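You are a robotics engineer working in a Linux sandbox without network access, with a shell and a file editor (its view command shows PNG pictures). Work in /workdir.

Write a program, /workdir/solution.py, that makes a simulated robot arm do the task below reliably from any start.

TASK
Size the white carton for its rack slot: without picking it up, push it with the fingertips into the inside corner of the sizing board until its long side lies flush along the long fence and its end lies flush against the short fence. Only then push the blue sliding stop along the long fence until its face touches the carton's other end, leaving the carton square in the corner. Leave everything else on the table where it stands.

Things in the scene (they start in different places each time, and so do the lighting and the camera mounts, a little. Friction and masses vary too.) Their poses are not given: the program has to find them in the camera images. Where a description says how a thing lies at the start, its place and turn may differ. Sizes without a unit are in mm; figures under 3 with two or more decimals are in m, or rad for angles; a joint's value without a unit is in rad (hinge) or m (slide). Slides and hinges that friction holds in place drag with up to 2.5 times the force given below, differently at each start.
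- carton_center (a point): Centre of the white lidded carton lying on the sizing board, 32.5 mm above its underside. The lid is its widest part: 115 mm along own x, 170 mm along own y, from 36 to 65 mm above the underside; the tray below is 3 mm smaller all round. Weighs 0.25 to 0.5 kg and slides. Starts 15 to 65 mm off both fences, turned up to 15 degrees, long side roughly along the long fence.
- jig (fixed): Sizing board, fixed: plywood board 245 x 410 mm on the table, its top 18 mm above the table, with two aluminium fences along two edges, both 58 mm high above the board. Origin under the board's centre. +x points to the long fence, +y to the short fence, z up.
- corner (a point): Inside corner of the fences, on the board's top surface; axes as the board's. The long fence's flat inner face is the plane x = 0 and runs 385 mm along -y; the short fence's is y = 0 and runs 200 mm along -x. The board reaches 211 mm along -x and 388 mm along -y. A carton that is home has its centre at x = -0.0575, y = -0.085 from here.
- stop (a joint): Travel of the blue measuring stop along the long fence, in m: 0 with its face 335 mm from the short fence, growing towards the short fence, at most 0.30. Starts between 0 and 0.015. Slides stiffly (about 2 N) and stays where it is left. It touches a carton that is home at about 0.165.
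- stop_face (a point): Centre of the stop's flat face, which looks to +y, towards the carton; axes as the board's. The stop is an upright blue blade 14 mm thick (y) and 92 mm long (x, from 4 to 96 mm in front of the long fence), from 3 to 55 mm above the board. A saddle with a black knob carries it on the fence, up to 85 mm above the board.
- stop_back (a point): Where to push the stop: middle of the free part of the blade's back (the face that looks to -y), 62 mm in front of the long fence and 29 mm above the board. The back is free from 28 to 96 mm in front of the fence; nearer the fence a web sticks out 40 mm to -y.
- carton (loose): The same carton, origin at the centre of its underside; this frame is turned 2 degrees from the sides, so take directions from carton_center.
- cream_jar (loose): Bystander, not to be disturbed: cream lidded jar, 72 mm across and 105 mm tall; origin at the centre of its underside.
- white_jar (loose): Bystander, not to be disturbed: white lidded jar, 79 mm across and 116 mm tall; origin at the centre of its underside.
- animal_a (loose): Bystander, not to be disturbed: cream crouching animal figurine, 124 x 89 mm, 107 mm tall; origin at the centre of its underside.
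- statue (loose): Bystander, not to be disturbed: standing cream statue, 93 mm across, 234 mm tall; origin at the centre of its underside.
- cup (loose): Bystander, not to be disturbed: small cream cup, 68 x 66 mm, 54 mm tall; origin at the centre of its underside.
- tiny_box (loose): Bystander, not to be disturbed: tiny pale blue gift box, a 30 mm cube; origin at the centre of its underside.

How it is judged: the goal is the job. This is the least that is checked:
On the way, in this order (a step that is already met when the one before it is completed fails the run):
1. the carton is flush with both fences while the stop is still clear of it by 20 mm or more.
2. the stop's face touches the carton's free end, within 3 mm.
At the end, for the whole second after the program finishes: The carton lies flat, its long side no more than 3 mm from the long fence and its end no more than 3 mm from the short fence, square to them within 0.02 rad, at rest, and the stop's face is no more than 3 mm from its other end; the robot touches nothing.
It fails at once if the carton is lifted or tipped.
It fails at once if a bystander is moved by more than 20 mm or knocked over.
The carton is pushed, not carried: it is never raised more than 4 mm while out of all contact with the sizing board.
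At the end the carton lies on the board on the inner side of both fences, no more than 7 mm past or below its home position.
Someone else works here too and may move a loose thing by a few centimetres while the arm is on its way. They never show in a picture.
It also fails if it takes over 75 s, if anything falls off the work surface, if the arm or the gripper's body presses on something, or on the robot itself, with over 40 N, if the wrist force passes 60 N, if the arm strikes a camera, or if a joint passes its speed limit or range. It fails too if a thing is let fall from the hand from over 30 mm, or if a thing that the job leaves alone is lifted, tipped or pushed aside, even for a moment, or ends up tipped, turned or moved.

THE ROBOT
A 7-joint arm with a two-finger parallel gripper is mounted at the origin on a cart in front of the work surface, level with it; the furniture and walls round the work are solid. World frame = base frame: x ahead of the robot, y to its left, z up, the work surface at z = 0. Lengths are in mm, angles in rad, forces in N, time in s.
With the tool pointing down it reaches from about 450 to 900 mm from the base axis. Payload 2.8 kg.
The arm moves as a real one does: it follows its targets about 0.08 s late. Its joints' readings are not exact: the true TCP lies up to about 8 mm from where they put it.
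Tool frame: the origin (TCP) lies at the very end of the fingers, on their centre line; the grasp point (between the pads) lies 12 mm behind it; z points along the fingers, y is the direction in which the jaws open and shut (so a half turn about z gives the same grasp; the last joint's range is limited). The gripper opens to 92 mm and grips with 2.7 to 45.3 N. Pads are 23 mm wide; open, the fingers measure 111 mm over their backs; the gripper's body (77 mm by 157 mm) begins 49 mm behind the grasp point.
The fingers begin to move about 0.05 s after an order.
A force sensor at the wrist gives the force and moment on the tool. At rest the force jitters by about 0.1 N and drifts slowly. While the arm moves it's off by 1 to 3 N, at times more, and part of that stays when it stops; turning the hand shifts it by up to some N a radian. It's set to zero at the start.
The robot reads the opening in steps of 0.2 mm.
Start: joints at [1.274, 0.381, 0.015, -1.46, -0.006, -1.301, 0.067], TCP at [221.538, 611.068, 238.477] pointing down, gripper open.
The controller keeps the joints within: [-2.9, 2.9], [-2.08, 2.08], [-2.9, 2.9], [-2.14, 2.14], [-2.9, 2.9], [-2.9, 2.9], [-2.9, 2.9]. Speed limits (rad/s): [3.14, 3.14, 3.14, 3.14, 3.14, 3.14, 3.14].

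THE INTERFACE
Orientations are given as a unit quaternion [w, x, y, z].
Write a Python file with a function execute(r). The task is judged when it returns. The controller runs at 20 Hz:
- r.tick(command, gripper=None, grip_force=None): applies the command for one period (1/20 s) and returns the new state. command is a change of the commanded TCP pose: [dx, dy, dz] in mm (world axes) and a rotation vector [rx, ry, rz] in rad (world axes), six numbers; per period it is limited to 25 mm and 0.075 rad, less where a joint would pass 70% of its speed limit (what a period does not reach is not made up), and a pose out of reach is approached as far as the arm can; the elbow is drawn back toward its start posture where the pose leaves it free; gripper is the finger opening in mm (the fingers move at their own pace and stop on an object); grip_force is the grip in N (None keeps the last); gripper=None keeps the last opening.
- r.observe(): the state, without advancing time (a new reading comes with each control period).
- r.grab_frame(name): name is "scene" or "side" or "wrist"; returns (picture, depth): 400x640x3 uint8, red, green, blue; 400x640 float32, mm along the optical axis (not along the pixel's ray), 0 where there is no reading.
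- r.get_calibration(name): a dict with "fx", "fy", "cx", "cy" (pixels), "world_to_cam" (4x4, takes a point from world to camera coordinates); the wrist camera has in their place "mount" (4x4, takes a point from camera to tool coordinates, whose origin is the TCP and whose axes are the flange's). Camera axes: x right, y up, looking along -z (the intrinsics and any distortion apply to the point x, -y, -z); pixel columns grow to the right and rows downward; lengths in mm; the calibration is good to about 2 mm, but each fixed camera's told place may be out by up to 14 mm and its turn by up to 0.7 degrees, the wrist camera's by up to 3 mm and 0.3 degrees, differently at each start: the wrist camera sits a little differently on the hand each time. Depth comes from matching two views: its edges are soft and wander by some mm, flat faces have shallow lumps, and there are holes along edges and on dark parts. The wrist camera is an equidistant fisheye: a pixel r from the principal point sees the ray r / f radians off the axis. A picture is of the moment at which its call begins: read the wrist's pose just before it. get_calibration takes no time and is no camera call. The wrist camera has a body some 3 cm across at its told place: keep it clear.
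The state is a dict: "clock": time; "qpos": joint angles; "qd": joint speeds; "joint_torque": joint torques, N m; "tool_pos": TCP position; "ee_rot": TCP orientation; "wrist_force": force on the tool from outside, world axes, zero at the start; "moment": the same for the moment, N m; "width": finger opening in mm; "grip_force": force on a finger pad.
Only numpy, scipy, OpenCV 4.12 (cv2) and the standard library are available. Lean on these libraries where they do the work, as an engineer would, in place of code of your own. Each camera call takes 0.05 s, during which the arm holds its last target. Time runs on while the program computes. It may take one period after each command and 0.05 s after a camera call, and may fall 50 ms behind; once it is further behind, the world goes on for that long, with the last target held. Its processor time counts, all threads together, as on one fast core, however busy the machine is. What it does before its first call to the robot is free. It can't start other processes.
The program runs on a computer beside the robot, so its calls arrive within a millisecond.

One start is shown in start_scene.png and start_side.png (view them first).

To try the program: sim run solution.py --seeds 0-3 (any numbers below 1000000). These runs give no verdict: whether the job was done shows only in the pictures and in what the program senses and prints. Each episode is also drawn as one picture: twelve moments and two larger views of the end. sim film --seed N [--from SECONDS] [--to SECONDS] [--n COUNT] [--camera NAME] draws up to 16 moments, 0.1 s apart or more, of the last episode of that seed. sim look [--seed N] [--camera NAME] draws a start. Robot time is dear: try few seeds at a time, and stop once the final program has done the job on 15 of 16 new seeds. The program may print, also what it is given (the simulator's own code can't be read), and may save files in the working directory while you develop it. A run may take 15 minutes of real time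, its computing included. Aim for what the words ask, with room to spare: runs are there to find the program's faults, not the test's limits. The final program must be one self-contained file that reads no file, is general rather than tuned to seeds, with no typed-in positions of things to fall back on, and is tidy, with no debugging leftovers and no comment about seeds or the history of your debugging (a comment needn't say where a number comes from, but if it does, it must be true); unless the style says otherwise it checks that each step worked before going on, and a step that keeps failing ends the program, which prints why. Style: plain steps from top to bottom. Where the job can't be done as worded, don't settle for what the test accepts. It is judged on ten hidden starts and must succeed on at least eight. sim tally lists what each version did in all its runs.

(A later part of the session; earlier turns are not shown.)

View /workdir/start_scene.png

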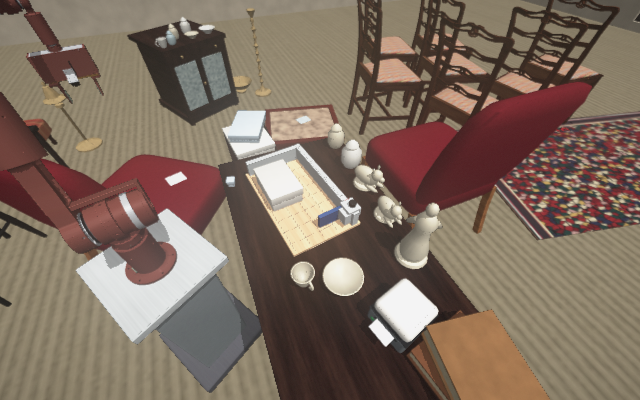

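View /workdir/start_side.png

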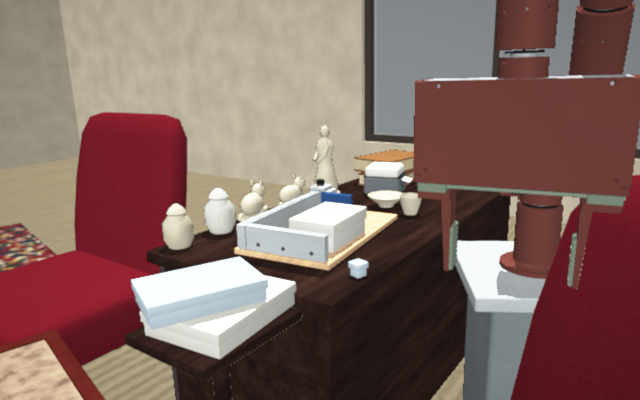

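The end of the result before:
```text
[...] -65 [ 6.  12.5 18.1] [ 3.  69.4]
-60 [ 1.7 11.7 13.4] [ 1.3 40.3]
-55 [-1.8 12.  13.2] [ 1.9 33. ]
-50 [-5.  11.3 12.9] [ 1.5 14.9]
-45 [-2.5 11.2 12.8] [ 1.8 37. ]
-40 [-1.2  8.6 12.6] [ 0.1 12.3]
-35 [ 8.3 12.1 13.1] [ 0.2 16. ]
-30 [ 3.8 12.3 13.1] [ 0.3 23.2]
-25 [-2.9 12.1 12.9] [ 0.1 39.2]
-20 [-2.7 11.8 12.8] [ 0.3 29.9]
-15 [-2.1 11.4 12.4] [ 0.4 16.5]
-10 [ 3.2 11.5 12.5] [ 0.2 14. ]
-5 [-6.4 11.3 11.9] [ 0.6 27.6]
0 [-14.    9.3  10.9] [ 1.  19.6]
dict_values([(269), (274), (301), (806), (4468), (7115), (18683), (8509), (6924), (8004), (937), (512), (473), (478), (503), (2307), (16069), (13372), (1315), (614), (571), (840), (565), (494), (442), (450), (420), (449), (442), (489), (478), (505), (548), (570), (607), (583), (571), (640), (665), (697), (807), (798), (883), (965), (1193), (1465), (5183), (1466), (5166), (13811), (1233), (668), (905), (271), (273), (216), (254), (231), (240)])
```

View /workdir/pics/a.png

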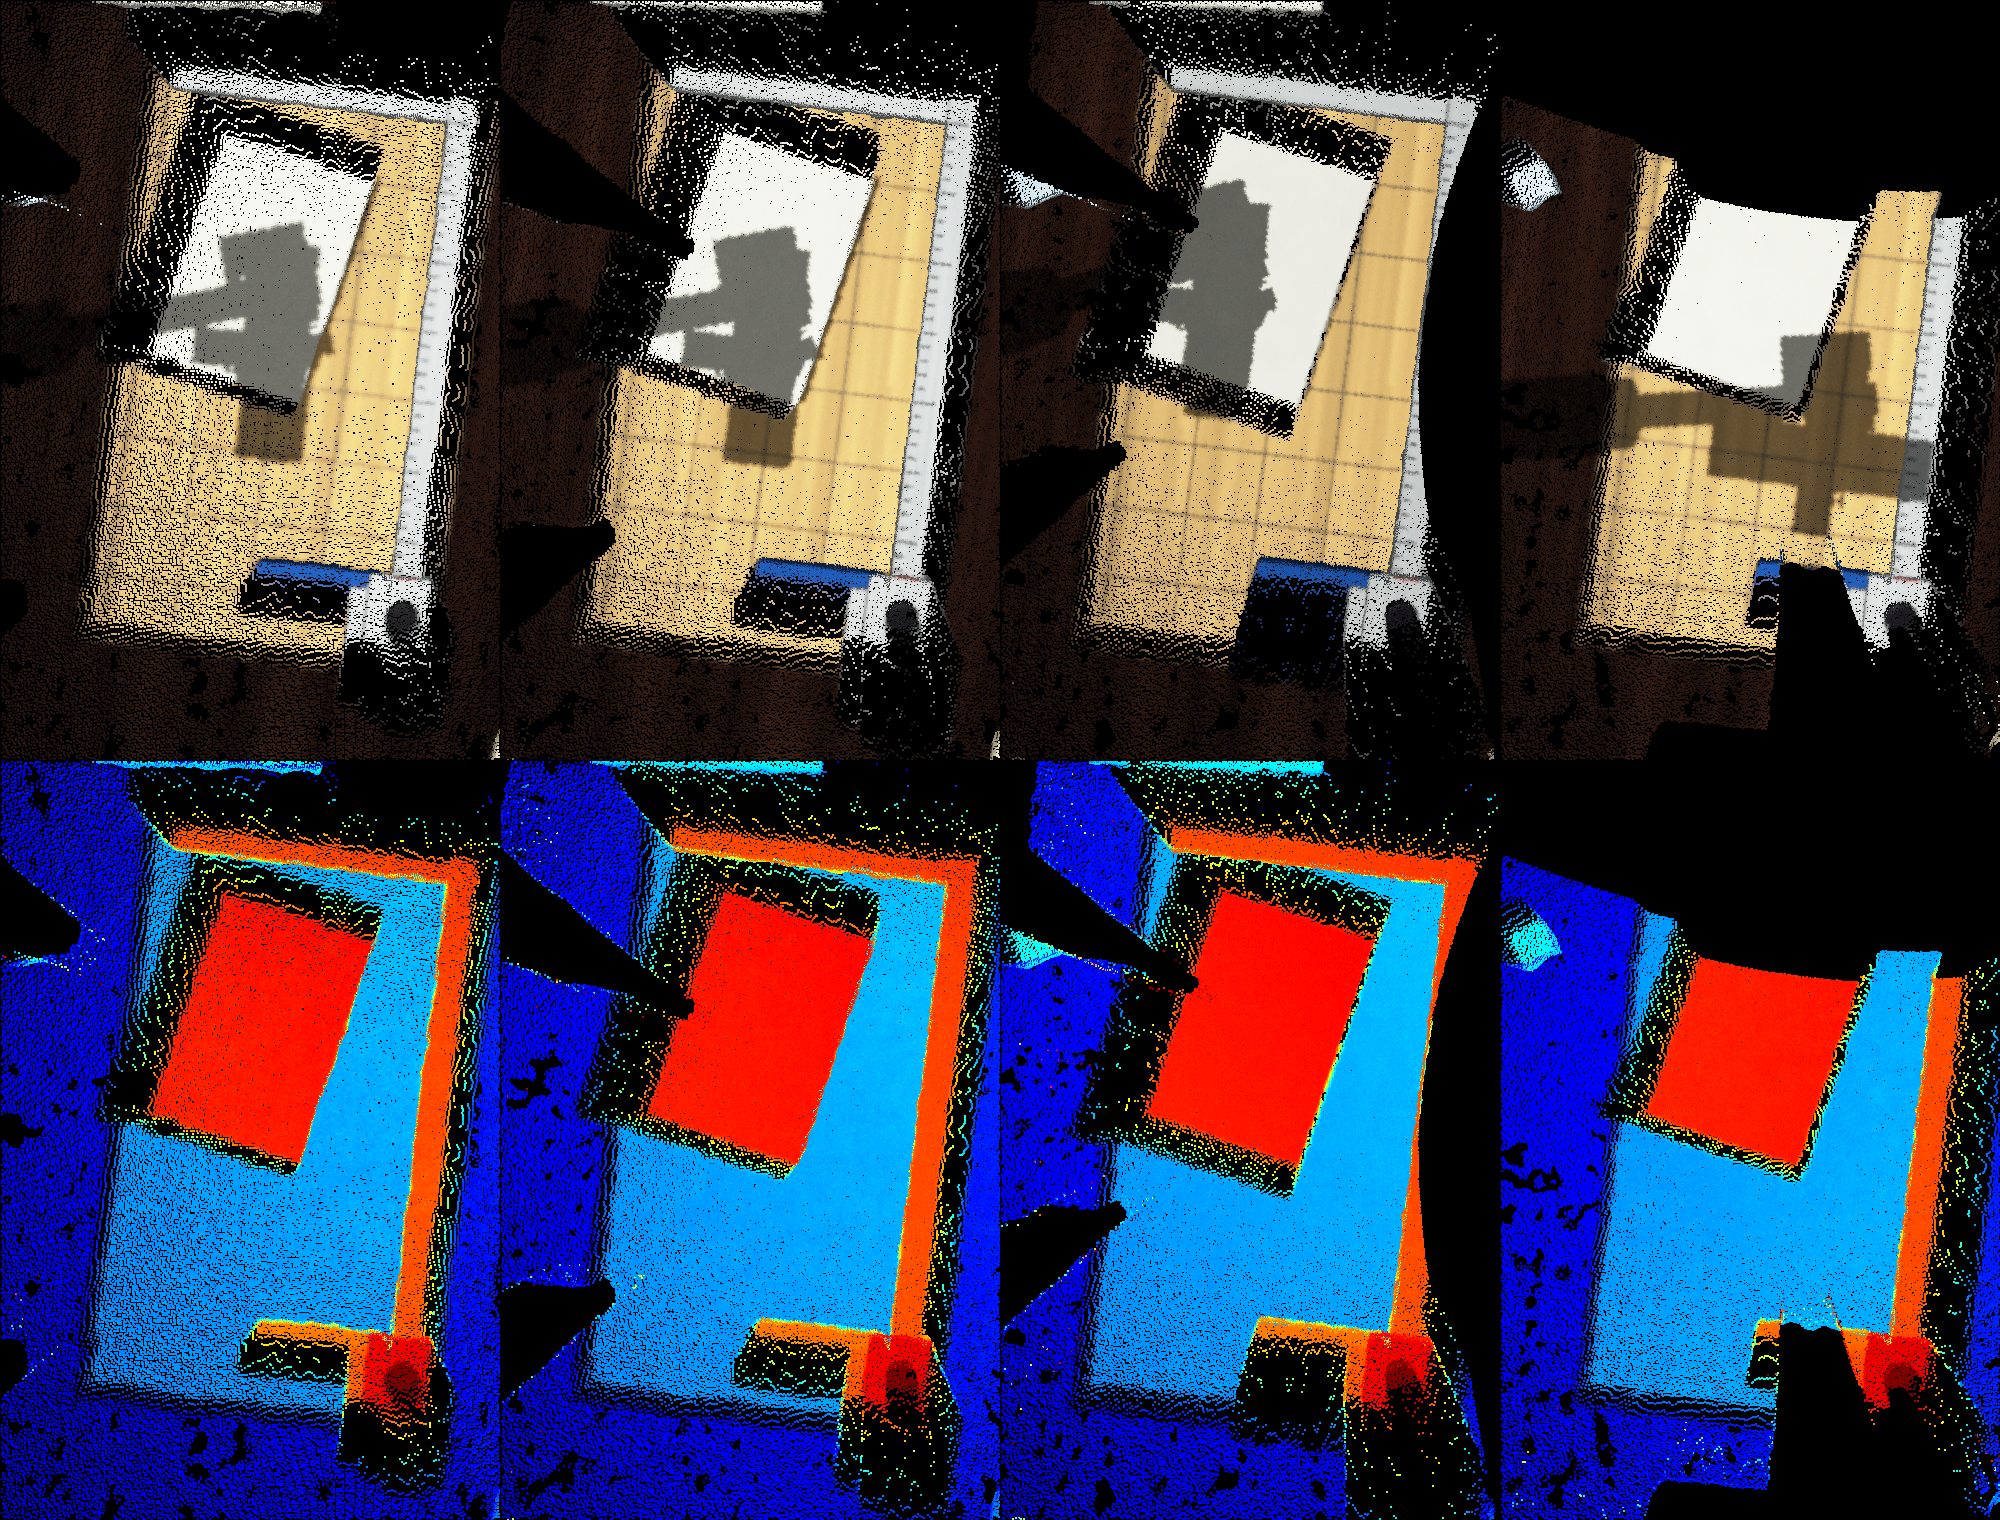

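```bash
cd /workdir; cat > solution.py <<'E'
"""Push the carton into the corner of the sizing board, then slide the stop up to it.

Lengths are in mm. "Board coordinates" have their origin in the fences' inside corner on
the board's top: the long fence's face is x = 0, the short fence's is y = 0, z is up.
"""
import cv2
import numpy as np
from scipy.optimize import least_squares
from scipy.spatial.transform import Rotation

# The things on the table.
BOARD = np.array([211.0, 388.0])        # bare wood in front of the fences
BOARD_TOP = 18.0                        # above the table
LID = np.array([115.0, 170.0])
LID_TOP = 65.0
BLADE_TOP, BLADE_THICK = 55.0, 14.0
BLADE_START = np.array([-50.0, -335.0])  # middle of the blade at the start, roughly
STOP_PUSH_X = -62.0

# The robot.
PERIOD = 0.05
FINGER_HALF = 11.5                      # half the width of a finger, along tool x
FINGER_THICK = 9.5
SHOULDER = np.array([0.0, 0.0, 211.0])
WRIST_TO_TCP = 295.0
MIN_FOLD = 480.0                        # shoulder to wrist with the elbow short of its limit
MAX_LEAN = 0.55

# The pushes. Heights are those of the TCP above the board.
LOOK_AT = np.array([-153.0, -150.0, 210.0])
HOVER_Z, CARTON_PUSH_Z, STOP_PUSH_Z = 95.0, 43.0, 38.0
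OPENING = (80.0, 56.0)                  # for the carton's side and for its end
STANDOFF = 13.0
SLIDE_SPEED, CREEP_SPEED = 55.0, 6.0    # mm/s
SEAT_WINDOW = 6.0                       # how far a push may end from where it is expected to
SEAT_FORCE, BUMP_FORCE = 9.0, 5.0       # N
FLUSH, SQUARE = 1.5, 0.01               # largest gap (mm) and turn (rad) that count as home
MAX_PUSHES = 6
LAST_CARTON_PUSH, LAST_STOP_PUSH = 52.0, 62.0   # s, latest times to begin them

X, Y = 0, 1
AXES = np.eye(3)


class Failure(Exception):
    """A step that did not work and cannot be put right."""


# ---------------------------------------------------------------- geometry

def pose(rotation, position):
    matrix = np.eye(4)
    matrix[:3, :3], matrix[:3, 3] = rotation, position
    return matrix


def flat_pose(xy, yaw, z=0.0):
    return pose(Rotation.from_euler("z", yaw).as_matrix(), [xy[0], xy[1], z])


def apply(matrix, points):
    return points @ matrix[:3, :3].T + matrix[:3, 3]


def turn(xy, yaw):
    c, s = np.cos(yaw), np.sin(yaw)
    return xy @ np.array([[c, s], [-s, c]])


def tool_pose(state):
    return pose(Rotation.from_quat(np.roll(state["ee_rot"], -1)).as_matrix(), state["tool_pos"])


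def hand_pose(board, position, axis, lean=0.0):
    """World pose of a hand that points down, its camera side facing along a board axis."""
    rotation = Rotation.from_euler("ZYX", [axis * np.pi / 2, lean, np.pi])
    return board @ pose(rotation.as_matrix(), position)


def largest_patch(xy, cell):
    """Mask of the points that make up the largest connected patch, seen from above."""
    index = ((xy - xy.min(0)) / cell).astype(int)
    grid = np.zeros(index.max(0) + 1, np.uint8)
    grid[index[:, 0], index[:, 1]] = 1
    grid = cv2.morphologyEx(grid, cv2.MORPH_CLOSE, np.ones((2, 2), np.uint8))
    grid = cv2.morphologyEx(grid, cv2.MORPH_OPEN, np.ones((3, 3), np.uint8))
    count, labels, stats, _ = cv2.connectedComponentsWithStats(grid, connectivity=4)
    if count < 2:
        return np.zeros(len(xy), bool)
    return labels[index[:, 0], index[:, 1]] == 1 + stats[1:, cv2.CC_STAT_AREA].argmax()


def rectangle_yaw(xy):
    """Turn of the smallest rectangle round the points, within 45 degrees of zero."""
    angle = np.radians(cv2.minAreaRect(xy.astype(np.float32))[2])
    return (angle + np.pi / 4) % (np.pi / 2) - np.pi / 4


def near_corner(xy, yaw):
    """The (-x, -y) corner of a rectangular patch that is turned by yaw."""
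    return turn(np.percentile(turn(xy, -yaw), 0.3, axis=0), yaw)


def fit_edges(edges):
    """Shift and turn that lay straight edges, each (axis, coordinate, points), on their points."""
    def misfit(p):
        return np.concatenate([turn(points - p[:2], -p[2])[:, axis] - value
                               for axis, value, points in edges])
    fit = least_squares(misfit, np.zeros(3), loss="soft_l1", f_scale=0.5, x_scale=[1, 1, 0.01])
    return fit.x[:2], fit.x[2], np.median(np.abs(fit.fun))


# ---------------------------------------------------------------- seeing

class View:
    """One picture, with the world position and two colour measures of its pixels."""

    def __init__(self, r, name):
        self.calibration = c = r.get_calibration(name)
        tool = tool_pose(r.observe())
        picture, depth = r.grab_frame(name)
        rows, columns = np.nonzero(depth)
        a, b = (columns - c["cx"]) / c["fx"], (rows - c["cy"]) / c["fy"]
        if name == "wrist":
            self.camera = tool @ c["mount"]
            angle = np.maximum(np.hypot(a, b), 1e-9)
            stretch = np.tan(angle) / angle
            a, b = a * stretch, b * stretch
        else:
            self.camera = np.linalg.inv(c["world_to_cam"])
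        rays = np.column_stack([a, -b, -np.ones_like(a)])
        points = apply(self.camera, rays * depth[rows, columns, None])
        on_table = (points[:, 2] > -30) & (points[:, 2] < 110)
        rows, columns, self.points = rows[on_table], columns[on_table], points[on_table]
        # Colour ratios hardly change in shadow.
        red, green, blue = cv2.split(picture.astype(np.float32))
        self.yellowness = (green - blue) / (green + blue + 30)
        self.is_wood = (self.yellowness[rows, columns] > 0.11) & (red > green)[rows, columns]
        self.is_blue = ((blue - red) / (blue + red + 30))[rows, columns] > 0.2

    def wood_edge(self, frame, axis, value, span, wood_side):
        """Points where bare wood begins, near the line `axis = value` in a frame's xy plane.

        For wrist views. The wood lies towards wood_side (+1 or -1) of the line.
        """
        step = 0.5
        along, across = np.arange(*span, 3.0), value + wood_side * np.arange(-10, 10.1, step)
        grid = np.zeros((len(along), len(across), 3))
        grid[..., axis], grid[..., 1 - axis] = across, along[:, None]
        p = apply(np.linalg.inv(self.camera) @ frame, grid)
        radius = np.maximum(np.hypot(p[..., 0], p[..., 1]), 1e-9)
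        scale = np.arctan2(radius, -p[..., 2]) / radius
        c = self.calibration
        u, v = c["cx"] + c["fx"] * scale * p[..., 0], c["cy"] - c["fy"] * scale * p[..., 1]
        profile = cv2.remap(self.yellowness, u.astype(np.float32), v.astype(np.float32),
                            cv2.INTER_LINEAR, borderMode=cv2.BORDER_REPLICATE)
        profile = cv2.GaussianBlur(np.maximum(profile, 0), (9, 1), 1.5)
        rise = profile[:, 6:] - profile[:, :-6]
        best = rise.argmax(1)
        sharp = (rise.max(1) > 0.06) & (best > 0) & (best < rise.shape[1] - 1)
        return grid[np.arange(len(along)), best + 3, :2][sharp], len(along)


def find_board_roughly(view):
    """Board pose from the patch of bare wood; the blue stop tells which way round it lies."""
    wood = view.points[view.is_wood & (np.abs(view.points[:, 2] - BOARD_TOP) < 30)]
    if len(wood) > 500:
        wood = wood[largest_patch(wood[:, :2], 6.0)]
    if len(wood) < 500:
        raise Failure("the sizing board is not in view")
    blue = view.points[view.is_blue & (view.points[:, 2] > 10), :2]
    blue = blue[np.linalg.norm(blue - wood[:, :2].mean(0), axis=1) < 260]
    if len(blue) < 20:
        raise Failure("the blue stop is not in view")
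    blade = np.median(blue, axis=0)
    yaws = rectangle_yaw(wood[:, :2]) + np.arange(4) * np.pi / 2
    corners = [near_corner(wood[:, :2], yaw) + turn(BOARD, yaw) for yaw in yaws]
    misses = [np.linalg.norm(corner + turn(BLADE_START, yaw) - blade)
              for corner, yaw in zip(corners, yaws)]
    best = int(np.argmin(misses))
    if misses[best] > 50:
        raise Failure("the wood and the stop in view do not make a sizing board")
    return flat_pose(corners[best], yaws[best], np.median(wood[:, 2]))


def refine_board(view, board):
    """Board pose from a wrist view: the plane from depth, the outline from colour."""
    p = apply(np.linalg.inv(board), view.points[view.is_wood][::4])
    p = p[np.all((p[:, :2] < -12) & (p[:, :2] > 12 - BOARD), axis=1) & (np.abs(p[:, 2]) < 10)]
    if len(p) < 500:
        raise Failure("too little of the board is in view")
    terms = np.column_stack([p[:, :2], np.ones(len(p))])
    keep = np.abs(p[:, 2] - np.median(p[:, 2])) < 5
    for _ in range(3):
        plane = np.linalg.lstsq(terms[keep], p[keep, 2], rcond=None)[0]
        keep = np.abs(terms @ plane - p[:, 2]) < 2
    slope = Rotation.from_rotvec([plane[1], -plane[0], 0]).as_matrix()
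    board = board @ pose(slope, [0, 0, plane[2]])
    for _ in range(2):
        edges = [(axis, value, view.wood_edge(board, axis, value, span, side)[0])
                 for axis, value, span, side in [(X, 0, (-310, -10), -1),
                                                 (Y, 0, (-190, -5), -1),
                                                 (X, -BOARD[X], (-375, -10), 1),
                                                 (Y, -BOARD[Y], (-200, -110), 1)]]
        if min(sum(len(e[2]) for e in edges if e[0] == axis) for axis in (X, Y)) < 12:
            raise Failure("the board's edges are not in view")
        shift, yaw, misfit = fit_edges(edges)
        board = board @ flat_pose(shift, yaw)
    if misfit > 2:
        raise Failure("the edges in view do not fit the board")
    return board


def find_carton(view, board):
    """The lid's centre and turn on the board, from its two sides that face away from the fences."""
    p = apply(np.linalg.inv(board), view.points)
    p = p[np.all((p[:, :2] < -2) & (p[:, :2] > (-290, -330)), axis=1)
          & (np.abs(p[:, 2] - LID_TOP) < 8)]
    if len(p) > 1000:
        height = np.median(p[:, 2])
        p = p[np.abs(p[:, 2] - height) < 2.5]
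        p = p[largest_patch(p[:, :2], 2.5)]
    if len(p) < 1000:
        raise Failure("the carton is not in view")
    yaw = rectangle_yaw(p[:, :2])
    corner = near_corner(p[:, :2], yaw)
    # Depth edges are soft: where the lid stands out against wood, colour does better.
    frame = board @ flat_pose(corner, yaw, LID_TOP)
    edges = [(axis, 0, view.wood_edge(frame, axis, 0, (8, LID[1 - axis] - 8), -1)[0])
             for axis in (X, Y)]
    if min(len(e[2]) for e in edges) >= 15:
        shift, twist, misfit = fit_edges(edges)
        if misfit < 1:
            corner, yaw = corner + turn(shift, yaw), yaw + twist
    return corner + turn(LID / 2, yaw), yaw


def find_stop(view, board):
    """Board y of the stop's face, from the rear edge of the blade's top."""
    p = apply(np.linalg.inv(board), view.points[view.is_blue])
    p = p[(np.abs(p[:, 0] - STOP_PUSH_X) < 30) & (np.abs(p[:, 2] - BLADE_TOP) < 5)
          & (p[:, 1] > -BOARD[Y]) & (p[:, 1] < 0)]
    if len(p) < 30:
        raise Failure("the stop is not in view")
    back = np.median(p[:, 1]) - BLADE_THICK / 2
    edge = view.wood_edge(board @ flat_pose((0, 0), 0, BLADE_TOP), Y, back, (-90, -40), -1)[0]
    if len(edge) >= 8:
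        back = np.median(edge[:, Y])
    return back + BLADE_THICK


def fence_gaps(centre, yaw):
    """Gaps to the long and the short fence, at the middle of the carton's side and end."""
    return -(centre + LID / 2)


# ---------------------------------------------------------------- moving

def wait(r, seconds, opening=None):
    for _ in range(round(seconds / PERIOD)):
        r.tick(np.zeros(6), gripper=opening)


def move(r, goal, opening=None, speed=350.0, guarded=False):
    """Move smoothly to a pose. A guarded move stops at a touch and returns False."""
    state = r.observe()
    start, rest_force = tool_pose(state), state["wrist_force"]
    change = np.r_[goal[:3, 3] - start[:3, 3],
                   Rotation.from_matrix(goal[:3, :3] @ start[:3, :3].T).as_rotvec()]
    seconds = max(np.linalg.norm(change[:3]) / speed, np.linalg.norm(change[3:]) / 1.3) * 1.5
    u = np.linspace(0, 1, int(max(seconds, 0.3) / PERIOD) + 2)
    for share in np.diff(u * u * (3 - 2 * u)):
        state = r.tick(change * share, gripper=opening)
        if guarded and np.linalg.norm(state["wrist_force"] - rest_force) > BUMP_FORCE:
            return False
    wait(r, 0.25)
    miss = np.linalg.norm(r.observe()["tool_pos"] - goal[:3, 3])
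    if miss > 10:
        raise Failure(f"the arm stopped {miss:.0f} mm from where it was sent")
    return True


def shift_hand(r, board, offset, **options):
    goal = tool_pose(r.observe())
    goal[:3, 3] += board[:3, :3] @ offset
    return move(r, goal, **options)


def hand_position(r, board):
    return apply(np.linalg.inv(board), r.observe()["tool_pos"])


def lean_needed(board, position, axis):
    """The least forward lean of the hand that brings a place near the base within reach."""
    for lean in np.arange(0, MAX_LEAN, 0.02):
        wrist = apply(hand_pose(board, position, axis, lean), np.array([0, 0, -WRIST_TO_TCP]))
        if np.linalg.norm(wrist - SHOULDER) >= MIN_FOLD:
            return lean
    raise Failure("the carton is too near the robot's base to get behind it")


def push(r, board, start, axis, seat, lean=0.0, drift=0.0):
    """From above start: go down, push along an axis until the load is stopped, and come up.

    seat is the TCP's coordinate at which that should happen; drift is the sideways travel
    towards the long fence per mm pushed. Returns whether the push ended there.
    """
    seated = False
    if move(r, hand_pose(board, start, axis, lean), speed=90.0, guarded=True):
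        direction = board[:3, :3] @ (AXES[axis] + drift * AXES[X])
        rest_force = r.observe()["wrist_force"]
        speed, load = 0.0, 0.0
        left = seat - hand_position(r, board)[axis]
        while load < SEAT_FORCE and left > -2 * SEAT_WINDOW:
            speed = min(speed + 10, np.clip(3 * (left - SEAT_WINDOW), CREEP_SPEED, SLIDE_SPEED))
            state = r.tick(np.r_[direction * speed * PERIOD, 0, 0, 0])
            load = (rest_force - state["wrist_force"]) @ direction
            left = seat - hand_position(r, board)[axis]
        seated = load >= SEAT_FORCE and abs(left) < SEAT_WINDOW
        print(f"  push ended {-left:+.1f} mm from its expected seat, at {load:.1f} N")
        shift_hand(r, board, -6 * AXES[axis])
    else:
        print("  the fingers touched something on the way down")
    shift_hand(r, board, (HOVER_Z - hand_position(r, board)[2]) * AXES[2], speed=200.0)
    return seated


# ---------------------------------------------------------------- the job

def survey(r, board):
    """Look down on the whole board; returns its pose, the carton's centre and turn, the stop."""
    move(r, hand_pose(board, LOOK_AT, X))
    view = View(r, "wrist")
    board = refine_board(view, board)
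    centre, yaw = find_carton(view, board)
    stop = find_stop(view, board)
    gaps = fence_gaps(centre, yaw)
    print(f"{r.observe()['clock']:.1f} s: carton {gaps[X]:.1f} mm from the long fence, "
          f"{gaps[Y]:.1f} mm from the short one, turned {yaw:.3f} rad; "
          f"stop {centre[Y] - LID[Y] / 2 - stop:.1f} mm from its end")
    return board, centre, yaw, stop


def is_home(centre, yaw):
    return fence_gaps(centre, yaw).max() < FLUSH and abs(yaw) < SQUARE


def plan_carton_push(board, centre, yaw, stop, axis):
    """Start, seat and lean for a push with both fingertips on the carton's side or end."""
    spread = OPENING[axis] / 2 + FINGER_THICK
    face = centre[axis] - LID[axis] / 2 / np.cos(yaw) - spread * abs(np.tan(yaw))
    standoff = STANDOFF
    if axis == Y:
        standoff = min(standoff, (face - stop) / 2 - FINGER_HALF)
        if standoff < 3:
            raise Failure("there is no room for the fingers between the carton and the stop")
    start = np.r_[centre, CARTON_PUSH_Z]
    start[axis] = face - standoff - 2 * FINGER_HALF
    lean = lean_needed(board, start, axis)
    # A leaning finger touches the lid's top edge, ahead of its own tip.
    lead = FINGER_HALF / np.cos(lean) + (LID_TOP - CARTON_PUSH_Z) * np.tan(lean)
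    start[axis] = face - standoff - lead
    return start, -LID[axis] - lead, lean


def push_carton(r, board, centre, yaw, stop, axis):
    """Push the carton against the long fence (axis X) or the short one (axis Y)."""
    for _ in range(3):
        start, seat, lean = plan_carton_push(board, centre, yaw, stop, axis)
        move(r, hand_pose(board, np.r_[start[:2], HOVER_Z], axis, lean), OPENING[axis])
        # Someone may have moved the carton while the arm was on its way.
        planned_centre, planned_yaw = centre, yaw
        centre, yaw = find_carton(View(r, "wrist"), board)
        if np.linalg.norm(centre - planned_centre) < 6 and abs(yaw - planned_yaw) < 0.06:
            push(r, board, start, axis, seat, lean, drift=0.02 if axis == Y else 0.0)
            return
        print("  the carton has moved; aiming again")


def push_stop(r, board, stop):
    """Push the stop with the closed fingertips until the carton holds it."""
    lead = BLADE_THICK + FINGER_HALF
    start = np.array([STOP_PUSH_X, stop - lead - STANDOFF, STOP_PUSH_Z])
    move(r, hand_pose(board, np.r_[start[:2], HOVER_Z], Y), opening=0.0)
    return push(r, board, start, Y, -LID[Y] - lead)


def size_carton(r):
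    # 1. Find the board with the scene camera and go over it, swinging wide of the base.
    board = find_board_roughly(View(r, "scene"))
    here, there = tool_pose(r.observe()), hand_pose(board, LOOK_AT, X)
    middle = (here[:2, 3] + there[:2, 3]) / 2
    halfway = Rotation.from_matrix([here[:3, :3], there[:3, :3]]).mean().as_matrix()
    move(r, pose(halfway, np.r_[middle * 560 / np.linalg.norm(middle), 300]), speed=450.0)
    move(r, there, speed=450.0)

    # 2. Find the board again from close by, and the carton and the stop on it.
    board = find_board_roughly(View(r, "wrist"))
    board, centre, yaw, stop = survey(r, board)

    # 3. Push the carton to the long fence, then along it to the short one, until it is home.
    pushes = 0
    while not is_home(centre, yaw):
        if pushes == MAX_PUSHES or r.observe()["clock"] > LAST_CARTON_PUSH:
            raise Failure("the carton will not lie flush in the corner")
        gaps = fence_gaps(centre, yaw)
        along_fence = gaps[X] < 2 * FLUSH and abs(yaw) < 2 * SQUARE
        push_carton(r, board, centre, yaw, stop, Y if along_fence and gaps[Y] >= FLUSH else X)
        board, centre, yaw, stop = survey(r, board)
        pushes += 1

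    # 4. Only now push the stop up to the carton's end.
    for _ in range(3):
        if r.observe()["clock"] > LAST_STOP_PUSH:
            break
        seated = push_stop(r, board, stop)
        board, centre, yaw, stop = survey(r, board)
        if fence_gaps(centre, yaw).max() > 2 * FLUSH or abs(yaw) > 2 * SQUARE:
            raise Failure("the carton has left the corner")
        if seated and centre[Y] - LID[Y] / 2 - stop < FLUSH:
            return
    raise Failure("the stop does not reach the carton")


def execute(r):
    try:
        size_carton(r)
        print("Done: the carton is square in the corner and the stop touches its end.")
    except Failure as reason:
        print(f"Stopped: {reason}.")
E
cat > mk.sh <<'E'
cat solution.py > dev.py; cat >> dev.py <<'F'

_execute=execute
class Rec:
    def __init__(s,r): s.r=r; s.log=[]; s.fr=[]
    def tick(s,*a,**k): x=s.r.tick(*a,**k); s.log.append(x); return x
    def observe(s): return s.r.observe()
    def get_calibration(s,n): return s.r.get_calibration(n)
    def grab_frame(s,n):
        st=s.r.observe(); f=s.r.grab_frame(n); s.fr.append((n,st,s.r.get_calibration(n),f)); return f
def execute(r):
    import pickle,time
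    R=Rec(r)
    try: _execute(R)
    finally:
        n='d/r_%d.pkl'%(time.time()*1000); print(n, 'max|q|',np.abs([s['qpos'] for s in R.log] or [[0]]).max(0).round(2)); pickle.dump((R.log,R.fr),open(n,'wb'))
F
E
cat > off.py <<'E'
import pickle,glob,numpy as np
from solution import *
np.set_printoptions(suppress=True,linewidth=150,precision=2)
class F:
    def __init__(s,st,c,f): s.st,s.c,s.f=st,c,f
    def observe(s): return s.st
    def get_calibration(s,n): return s.c
    def grab_frame(s,n): return s.f
def yawof(b): return np.arctan2(b[1,0],b[0,0])
def resid(v,b):
    for axis,value,span,side in [(X,0,(-310,-10),-1),(Y,0,(-190,-5),-1),(X,-211,(-375,-10),1),(Y,-388,(-200,-110),1)]:
        e,n=v.wood_edge(b,axis,value,span,side); print('   edge',axis,value,len(e),n,np.percentile(e[:,axis]-value,[10,50,90]) if len(e) else '')
if __name__=='__main__':
  for f in sorted(glob.glob('d/p_*.pkl')):
    o=pickle.load(open(f,'rb')); v=View(F(o['s'],o['scene_c'],o['scene']),'scene'); b=find_board_roughly(v); print(b[:3,3],yawof(b), np.median(v.yellowness[v.yellowness>.11]))
  log,shots,cal=pickle.load(open(sorted(glob.glob('d/q_*.pkl'))[-1],'rb'))
  for i,(s,w,_,_) in enumerate(shots[1:6]):
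    v=View(F(s,cal['wrist'],w),'wrist')
    if i<3:
        b=find_board_roughly(v); print(b[:3,3],yawof(b)); b=refine_board(v,b); print(b[:3,3],yawof(b),b[:3,2]*100,find_stop(v,b)); resid(v,b)
    print(find_carton(v,b))
E
python3 off.py
```

```text
Traceback (most recent call last):
  File "/workdir/off.py", line 15, in <module>
    o=pickle.load(open(f,'rb')); v=View(F(o['s'],o['scene_c'],o['scene']),'scene'); b=find_board_roughly(v); print(b[:3,3],yawof(b), np.median(v.yellowness[v.yellowness>.11]))
                                                                                      ~~~~~~~~~~~~~~~~~~^^^
  File "/workdir/solution.py", line 170, in find_board_roughly
    raise Failure("the sizing board is not in view")
solution.Failure: the sizing board is not in view
```

```bash
cd /workdir; cat > t.py <<'E'
from off import *
o_=[]
for f in sorted(glob.glob('d/p_*.pkl')):
    o=pickle.load(open(f,'rb')); v=View(F(o['s'],o['scene_c'],o['scene']),'scene')
    w=v.points[v.is_wood & (np.abs(v.points[:, 2] - BOARD_TOP) < 30)]; print(len(w),largest_patch(w[:,:2],6.).sum(),o['scene'][0][225,300],o['scene'][0][275,343],o['scene'][0][330,290],v.is_blue.sum())
    o_.append(cv2.resize(np.clip(v.yellowness[110:310,200:420]*1000,0,255).astype(np.uint8),None,fx=2,fy=2))
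cv2.imwrite('pics/a.png',np.hstack(o_))
E
python3 t.py
```

View /workdir/pics/a.png

```text
1723 361 [227 206 160] [240 238 224] [63 45 41] 243
523 84 [229 212 167] [224 221 202] [54 43 39] 70
1190 910 [239 225 181] [238 234 219] [60 42 38] 247
3083 1078 [177 161 130] [244 241 224] [60 42 37] 260
```

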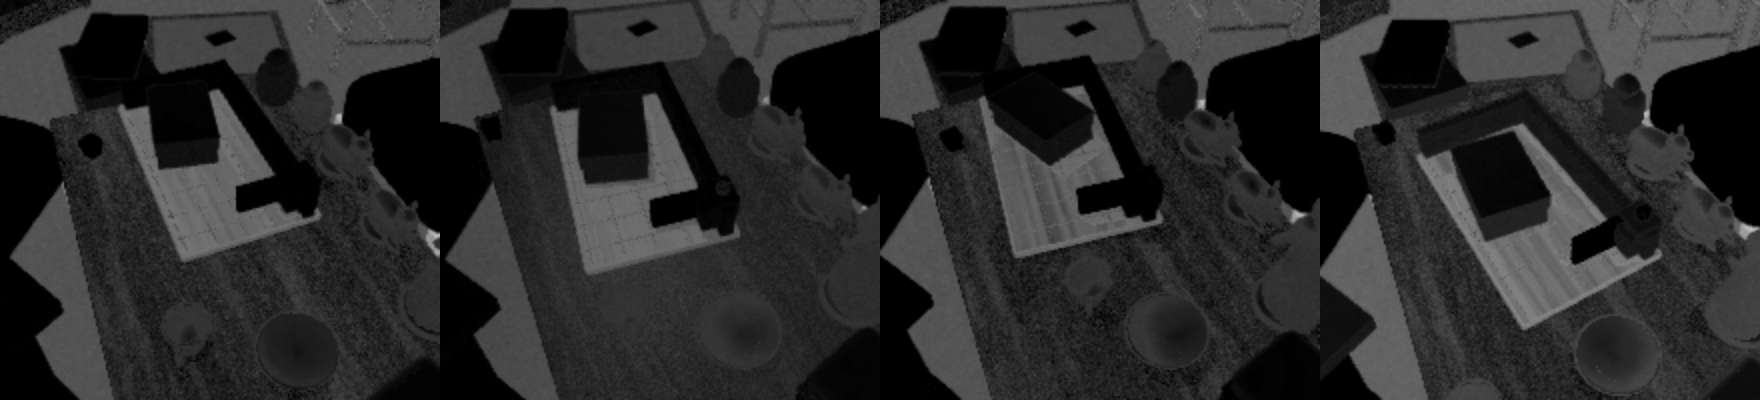

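```bash
cd /workdir; python3 - <<'E'
s=open('solution.py').read()
a=s.index('def find_board_roughly'); b=s.index('    for _ in range(2):\n        edges')
s=s[:a]+'''def find_board_roughly(view):
    """Board pose from the wood that stands above the table; the stop tells which way it lies."""
    reach = np.linalg.norm(view.points[:, :2], axis=1)
    table = fit_level(view.points[(reach > 300) & (reach < 900) & (np.abs(view.points[:, 2]) < 30)])
    p = apply(np.linalg.inv(table), view.points)
    wood = p[view.is_yellowish & (np.abs(p[:, 2] - BOARD_TOP) < 7) & (reach < 1000), :2]
    if len(wood) > 500:
        wood = wood[largest_patch(wood, 7.0)]
    if len(wood) < 500:
        raise Failure("the sizing board is not in view")
    blue = p[view.is_blue & (p[:, 2] > BOARD_TOP), :2]
    yaws = rectangle_yaw(wood) + np.arange(4) * np.pi / 2
    corners = [near_corner(wood, yaw) + turn(BOARD, yaw) for yaw in yaws]
    votes = [np.sum(np.linalg.norm(corner + turn(BLADE_START, yaw) - blue, axis=1) < 50)
             for corner, yaw in zip(corners, yaws)]
    best = int(np.argmax(votes))
    if votes[best] < 15:
        raise Failure("the blue stop is not in view on the board")
    return flat_pose(corners[best], yaws[best], apply(table, np.r_[wood.mean(0), BOARD_TOP])[2])


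def refine_board(view, board):
    """Board pose from a wrist view: the plane from depth, the outline from colour."""
    p = apply(np.linalg.inv(board), view.points)
    inside = np.all((p[:, :2] < -12) & (p[:, :2] > 12 - BOARD), axis=1)
    board = board @ fit_level(p[inside & (np.abs(p[:, 2]) < 10)])
'''+s[b:]
s=s.replace('''def fit_edges(''','''def fit_level(points):
    """Pose of the nearly level plane on which most of the points lie."""
    if len(points) < 500:
        raise Failure("too little of the table or the board is in view")
    points = points[::1 + len(points) // 8000]
    terms, z = np.column_stack([points[:, :2], np.ones(len(points))]), points[:, 2]
    counts, limits = np.histogram(z, np.arange(z.min(), z.max() + 4, 4))
    plane = np.array([0, 0, limits[counts.argmax()] + 2])
    for band in (7, 5, 4, 3, 2):
        keep = np.abs(terms @ plane - z) < band
        plane = np.linalg.lstsq(terms[keep], z[keep], rcond=None)[0]
    return pose(Rotation.from_rotvec([plane[1], -plane[0], 0]).as_matrix(), [0, 0, plane[2]])


def fit_edges(''')
s=s.replace("self.is_wood = (self.yellowness[rows, columns] > 0.11) & (red > green)[rows, columns]","self.is_yellowish = self.yellowness[rows, columns] > 0.045")
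s=s.replace("[rows, columns] > 0.2","[rows, columns] > 0.13")
open('solution.py','w').write(s)
E
python3 off.py
```

```text
[688.2   -8.2   13.22] -0.5034481003682687 0.16017316
[658.39 -69.34  25.7 ] -0.6657449322022511 0.15348837
[665.01 -15.57  16.67] -0.6160470173100099 0.16216215
[612.34 -70.41  14.11] -0.4018562279489071 0.16149068
[697.53 -15.59  23.22] -0.5168794870099744
[693.81 -15.41  26.44] -0.5098869065190915 [-1.53 -0.18 99.99] -326.7728660163134
   edge 0 0 100 100 [0.5 1.5 2.5]
   edge 1 0 56 62 [0.   0.5  0.75]
   edge 0 -211 96 122 [-3.5  -2.   -0.75]
   edge 1 -388 29 30 [-7.  -5.  -4.5]
(array([-119.76, -120.42]), np.float64(-0.19827617799459268))
[695.86 -13.4   23.79] -0.503792979729434
[693.1  -15.31  26.84] -0.5029361046403598 [-1.53 -0.14 99.99] -326.24135446755685
   edge 0 0 100 100 [0.5 0.5 0.5]
   edge 1 0 40 62 [0.5 0.5 1. ]
   edge 0 -211 83 122 [-3.5 -2.5 -1.5]
   edge 1 -388 29 30 [-5.3 -4.  -3.4]
(array([-120.39, -119.45]), np.float64(-0.2122496422778562))
Traceback (most recent call last):
  File "/workdir/off.py", line 20, in <module>
    b=find_board_roughly(v); print(b[:3,3],yawof(b)); b=refine_board(v,b); print(b[:3,3],yawof(b),b[:3,2]*100,find_stop(v,b)); resid(v,b)
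  File "/workdir/solution.py", line 187, in find_board_roughly
    raise Failure("the sizing board is not in view")
solution.Failure: the sizing board is not in view
```

```bash
cd /workdir; python3 - <<'E'
s=open('solution.py').read()
a=s.index('def find_board_roughly'); b=s.index('def find_carton')
s=s[:a]+'''def outline_board(view, level):
    """Rough board pose from the wood that lies in a given plane; the stop tells which way round."""
    p = apply(np.linalg.inv(level), view.points)
    wood = p[view.is_yellowish & (np.abs(p[:, 2]) < 7), :2]
    if len(wood) > 500:
        wood = wood[largest_patch(wood, 7.0)]
    if len(wood) < 500:
        raise Failure("the sizing board is not in view")
    blue = p[view.is_blue & (p[:, 2] > 0), :2]
    yaws = rectangle_yaw(wood) + np.arange(4) * np.pi / 2
    corners = [near_corner(wood, yaw) + turn(BOARD, yaw) for yaw in yaws]
    votes = [np.sum(np.linalg.norm(corner + turn(BLADE_START, yaw) - blue, axis=1) < 50)
             for corner, yaw in zip(corners, yaws)]
    best = int(np.argmax(votes))
    if votes[best] < 15:
        raise Failure("the blue stop is not in view on the board")
    return level @ flat_pose(corners[best], yaws[best])


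def board_level(view, board):
    """The board's pose, moved into the plane of its top as this view has it."""
    p = apply(np.linalg.inv(board), view.points)
    inside = np.all((p[:, :2] < -15) & (p[:, :2] > 15 - BOARD), axis=1)
    return board @ fit_level(p[inside & (np.abs(p[:, 2]) < 30)])


def refine_board(view, board):
    """Board pose from the edges of the wood in a wrist view, whose depth scale it corrects."""
    for _ in range(2):
        board = board_level(view, board)
        edges = [(axis, value, view.wood_edge(board, axis, value, span, side))
                 for axis, value, span, side in [(X, 0, (-310, -10), -1),
                                                 (Y, 0, (-190, -5), -1),
                                                 (X, -BOARD[X], (-375, -10), 1),
                                                 (Y, -BOARD[Y], (-200, -110), 1)]]
        if min(sum(len(e[2]) for e in edges if e[0] == axis) for axis in (X, Y)) < 12:
            raise Failure("the board's edges are not in view")
        shift, yaw, scale, misfit = fit_edges(edges)
        board = board @ flat_pose(shift, yaw)
        board[:3, 3] = view.shrink(board[:3, 3], scale)
        view.points = view.shrink(view.points, scale)
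    if misfit > 2:
        raise Failure("the edges in view do not fit the board")
    return board


'''+s[b:]
a=s.index('def fit_edges'); b=s.index('# ---------------------------------------------------------------- seeing')
s=s[:a]+'''def fit_edges(edges):
    """Shift, turn and scale that lay straight edges, each (axis, coordinate, points), on their
    points, and the typical misfit. The scale stays 1 unless the edges determine it."""
    def misfit(p):
        return np.concatenate([turn(points - p[:2], -p[2])[:, axis] - value * (1 + p[3])
                               for axis, value, points in edges] + [[100 * p[3]]])
    fit = least_squares(misfit, np.zeros(4), loss="soft_l1", f_scale=0.5,
                        x_scale=[1, 1, 0.01, 0.01])
    return fit.x[:2], fit.x[2], 1 + fit.x[3], np.median(np.abs(fit.fun))


'''+s[b:]
a=s.index('        profile = cv2.remap'); b=s.index('def outline_board')
s=s[:a]+'''
        def rise(image):
            profile = cv2.remap(image, u.astype(np.float32), v.astype(np.float32),
                                cv2.INTER_LINEAR, borderMode=cv2.BORDER_REPLICATE)
            profile = cv2.GaussianBlur(profile, (9, 1), 1.5)
            return profile[:, 6:] - profile[:, :-6]

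        # The ratio picks the edge out from among shadows; the plain difference places it.
        ratio_rise = rise(self.yellow_ratio)
        steps = np.arange(ratio_rise.shape[1])
        near = np.abs(steps - ratio_rise.argmax(1)[:, None]) <= 5
        best = np.where(near, rise(self.yellow), -np.inf).argmax(1)
        sharp = (ratio_rise.max(1) > 0.04) & (best > 0) & (best < steps[-1])
        return grid[np.arange(len(along)), best + 3, :2][sharp]


'''+s[b:]
s=s.replace('''        self.yellowness = (green - blue) / (green + blue + 30)
        self.is_yellowish = self.yellowness[rows''','''        self.yellow = green - blue
        self.yellow_ratio = np.maximum(self.yellow, 0) / (green + blue + 30)
        self.is_yellowish = self.yellow_ratio[rows''')
s=s.replace('''    def wood_edge(''','''    def shrink(self, points, scale):
        """Where points really are if the depth read too large by the given factor."""
        return self.camera[:3, 3] + (points - self.camera[:3, 3]) / scale

    def wood_edge(''')
s=s.replace("-1)[0])","-1))").replace("-1)[0]\n","-1)\n").replace("shift, twist, misfit =","shift, twist, _, misfit =")
s=s.replace('''        on_table = (points[:, 2] > -30) & (points[:, 2] < 110)
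''','''        reach = np.linalg.norm(points[:, :2], axis=1)
        on_table = (points[:, 2] > -30) & (points[:, 2] < 110) & (reach > 280) & (reach < 950)
''')
s=s.replace('''    board = find_board_roughly(View(r, "scene"))
''','''    view = View(r, "scene")
    table = fit_level(view.points[view.points[:, 2] < 30])
    board = outline_board(view, table @ flat_pose((0, 0), 0, BOARD_TOP))
''').replace('''    board = find_board_roughly(View(r, "wrist"))
''','''    view = View(r, "wrist")
    board = outline_board(view, board_level(view, board))
''')
open('solution.py','w').write(s)
s=open('off.py').read()
s=s.replace("e,n=v.wood","e=v.wood").replace("len(e),n,","len(e),").replace("if __name__","def rough(view): return outline_board(view,fit_level(view.points[view.points[:, 2] < 30])@flat_pose((0,0),0,18))\nif __name__")
s=s.replace("b=find_board_roughly(v); print(b[:3,3],yawof(b), np.median(v.yellowness[v.yellowness>.11]))","b=rough(v); print(b[:3,3],yawof(b))").replace("b=find_board_roughly(v);","b=outline_board(v,board_level(v,b));")
s=s.replace("  for i,(s,w","  b=rough(View(F(shots[0][0],cal['scene'],shots[0][3]),'scene'))\n  for i,(s,w")
open('off.py','w').write(s)
E
python3 off.py
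```

```text
[688.05  -8.05  13.24] -0.5034395033141839
[658.47 -71.    25.11] -0.6691911886394105
[667.6  -21.17  18.77] -0.642425799278123
[611.33 -70.07  15.94] -0.3967955045303374
[694.7  -14.95  26.56] -0.5004924097972495
[693.15 -16.04  29.17] -0.5040673668257292 [-1.53 -0.21 99.99] -322.99864260769414
   edge 0 0 100 [-0.05  0.    0.  ]
   edge 1 0 58 [-0.15  0.    0.15]
   edge 0 -211 105 [-1.   0.   0.5]
   edge 1 -388 30 [-1.3  0.   0.5]
(array([-118.68, -118.65]), np.float64(-0.2037322806553907))
[695.08 -15.71  26.81] -0.50386677232808
[692.48 -15.75  28.3 ] -0.5013283089873398 [-1.53 -0.11 99.99] -323.75905531338304
   edge 0 0 100 [-0.5  0.   0. ]
   edge 1 0 40 [-0.5  0.   0.5]
   edge 0 -211 88 [-0.65  0.    0.5 ]
   edge 1 -388 30 [-2.   0.   0.5]
(array([-119.17, -118.39]), np.float64(-0.21631740114794043))
[695.67 -13.41  27.13] -0.5028635719743334
[692.47 -15.78  28.1 ] -0.5029089507836223 [-1.54 -0.24 99.99] -324.2479352354431
   edge 0 0 100 [0. 0. 0.]
   edge 1 0 39 [0.  0.  0.1]
   edge 0 -211 81 [-1.   0.   0.5]
   edge 1 -388 30 [0. 0. 0.]
(array([-120.32, -118.  ]), np.float64(-0.23451057496189887))
(array([-119.35, -119.51]), np.float64(-0.1971211257761251))
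(array([-116.9 , -118.11]), np.float64(-0.22422001015472126))
```

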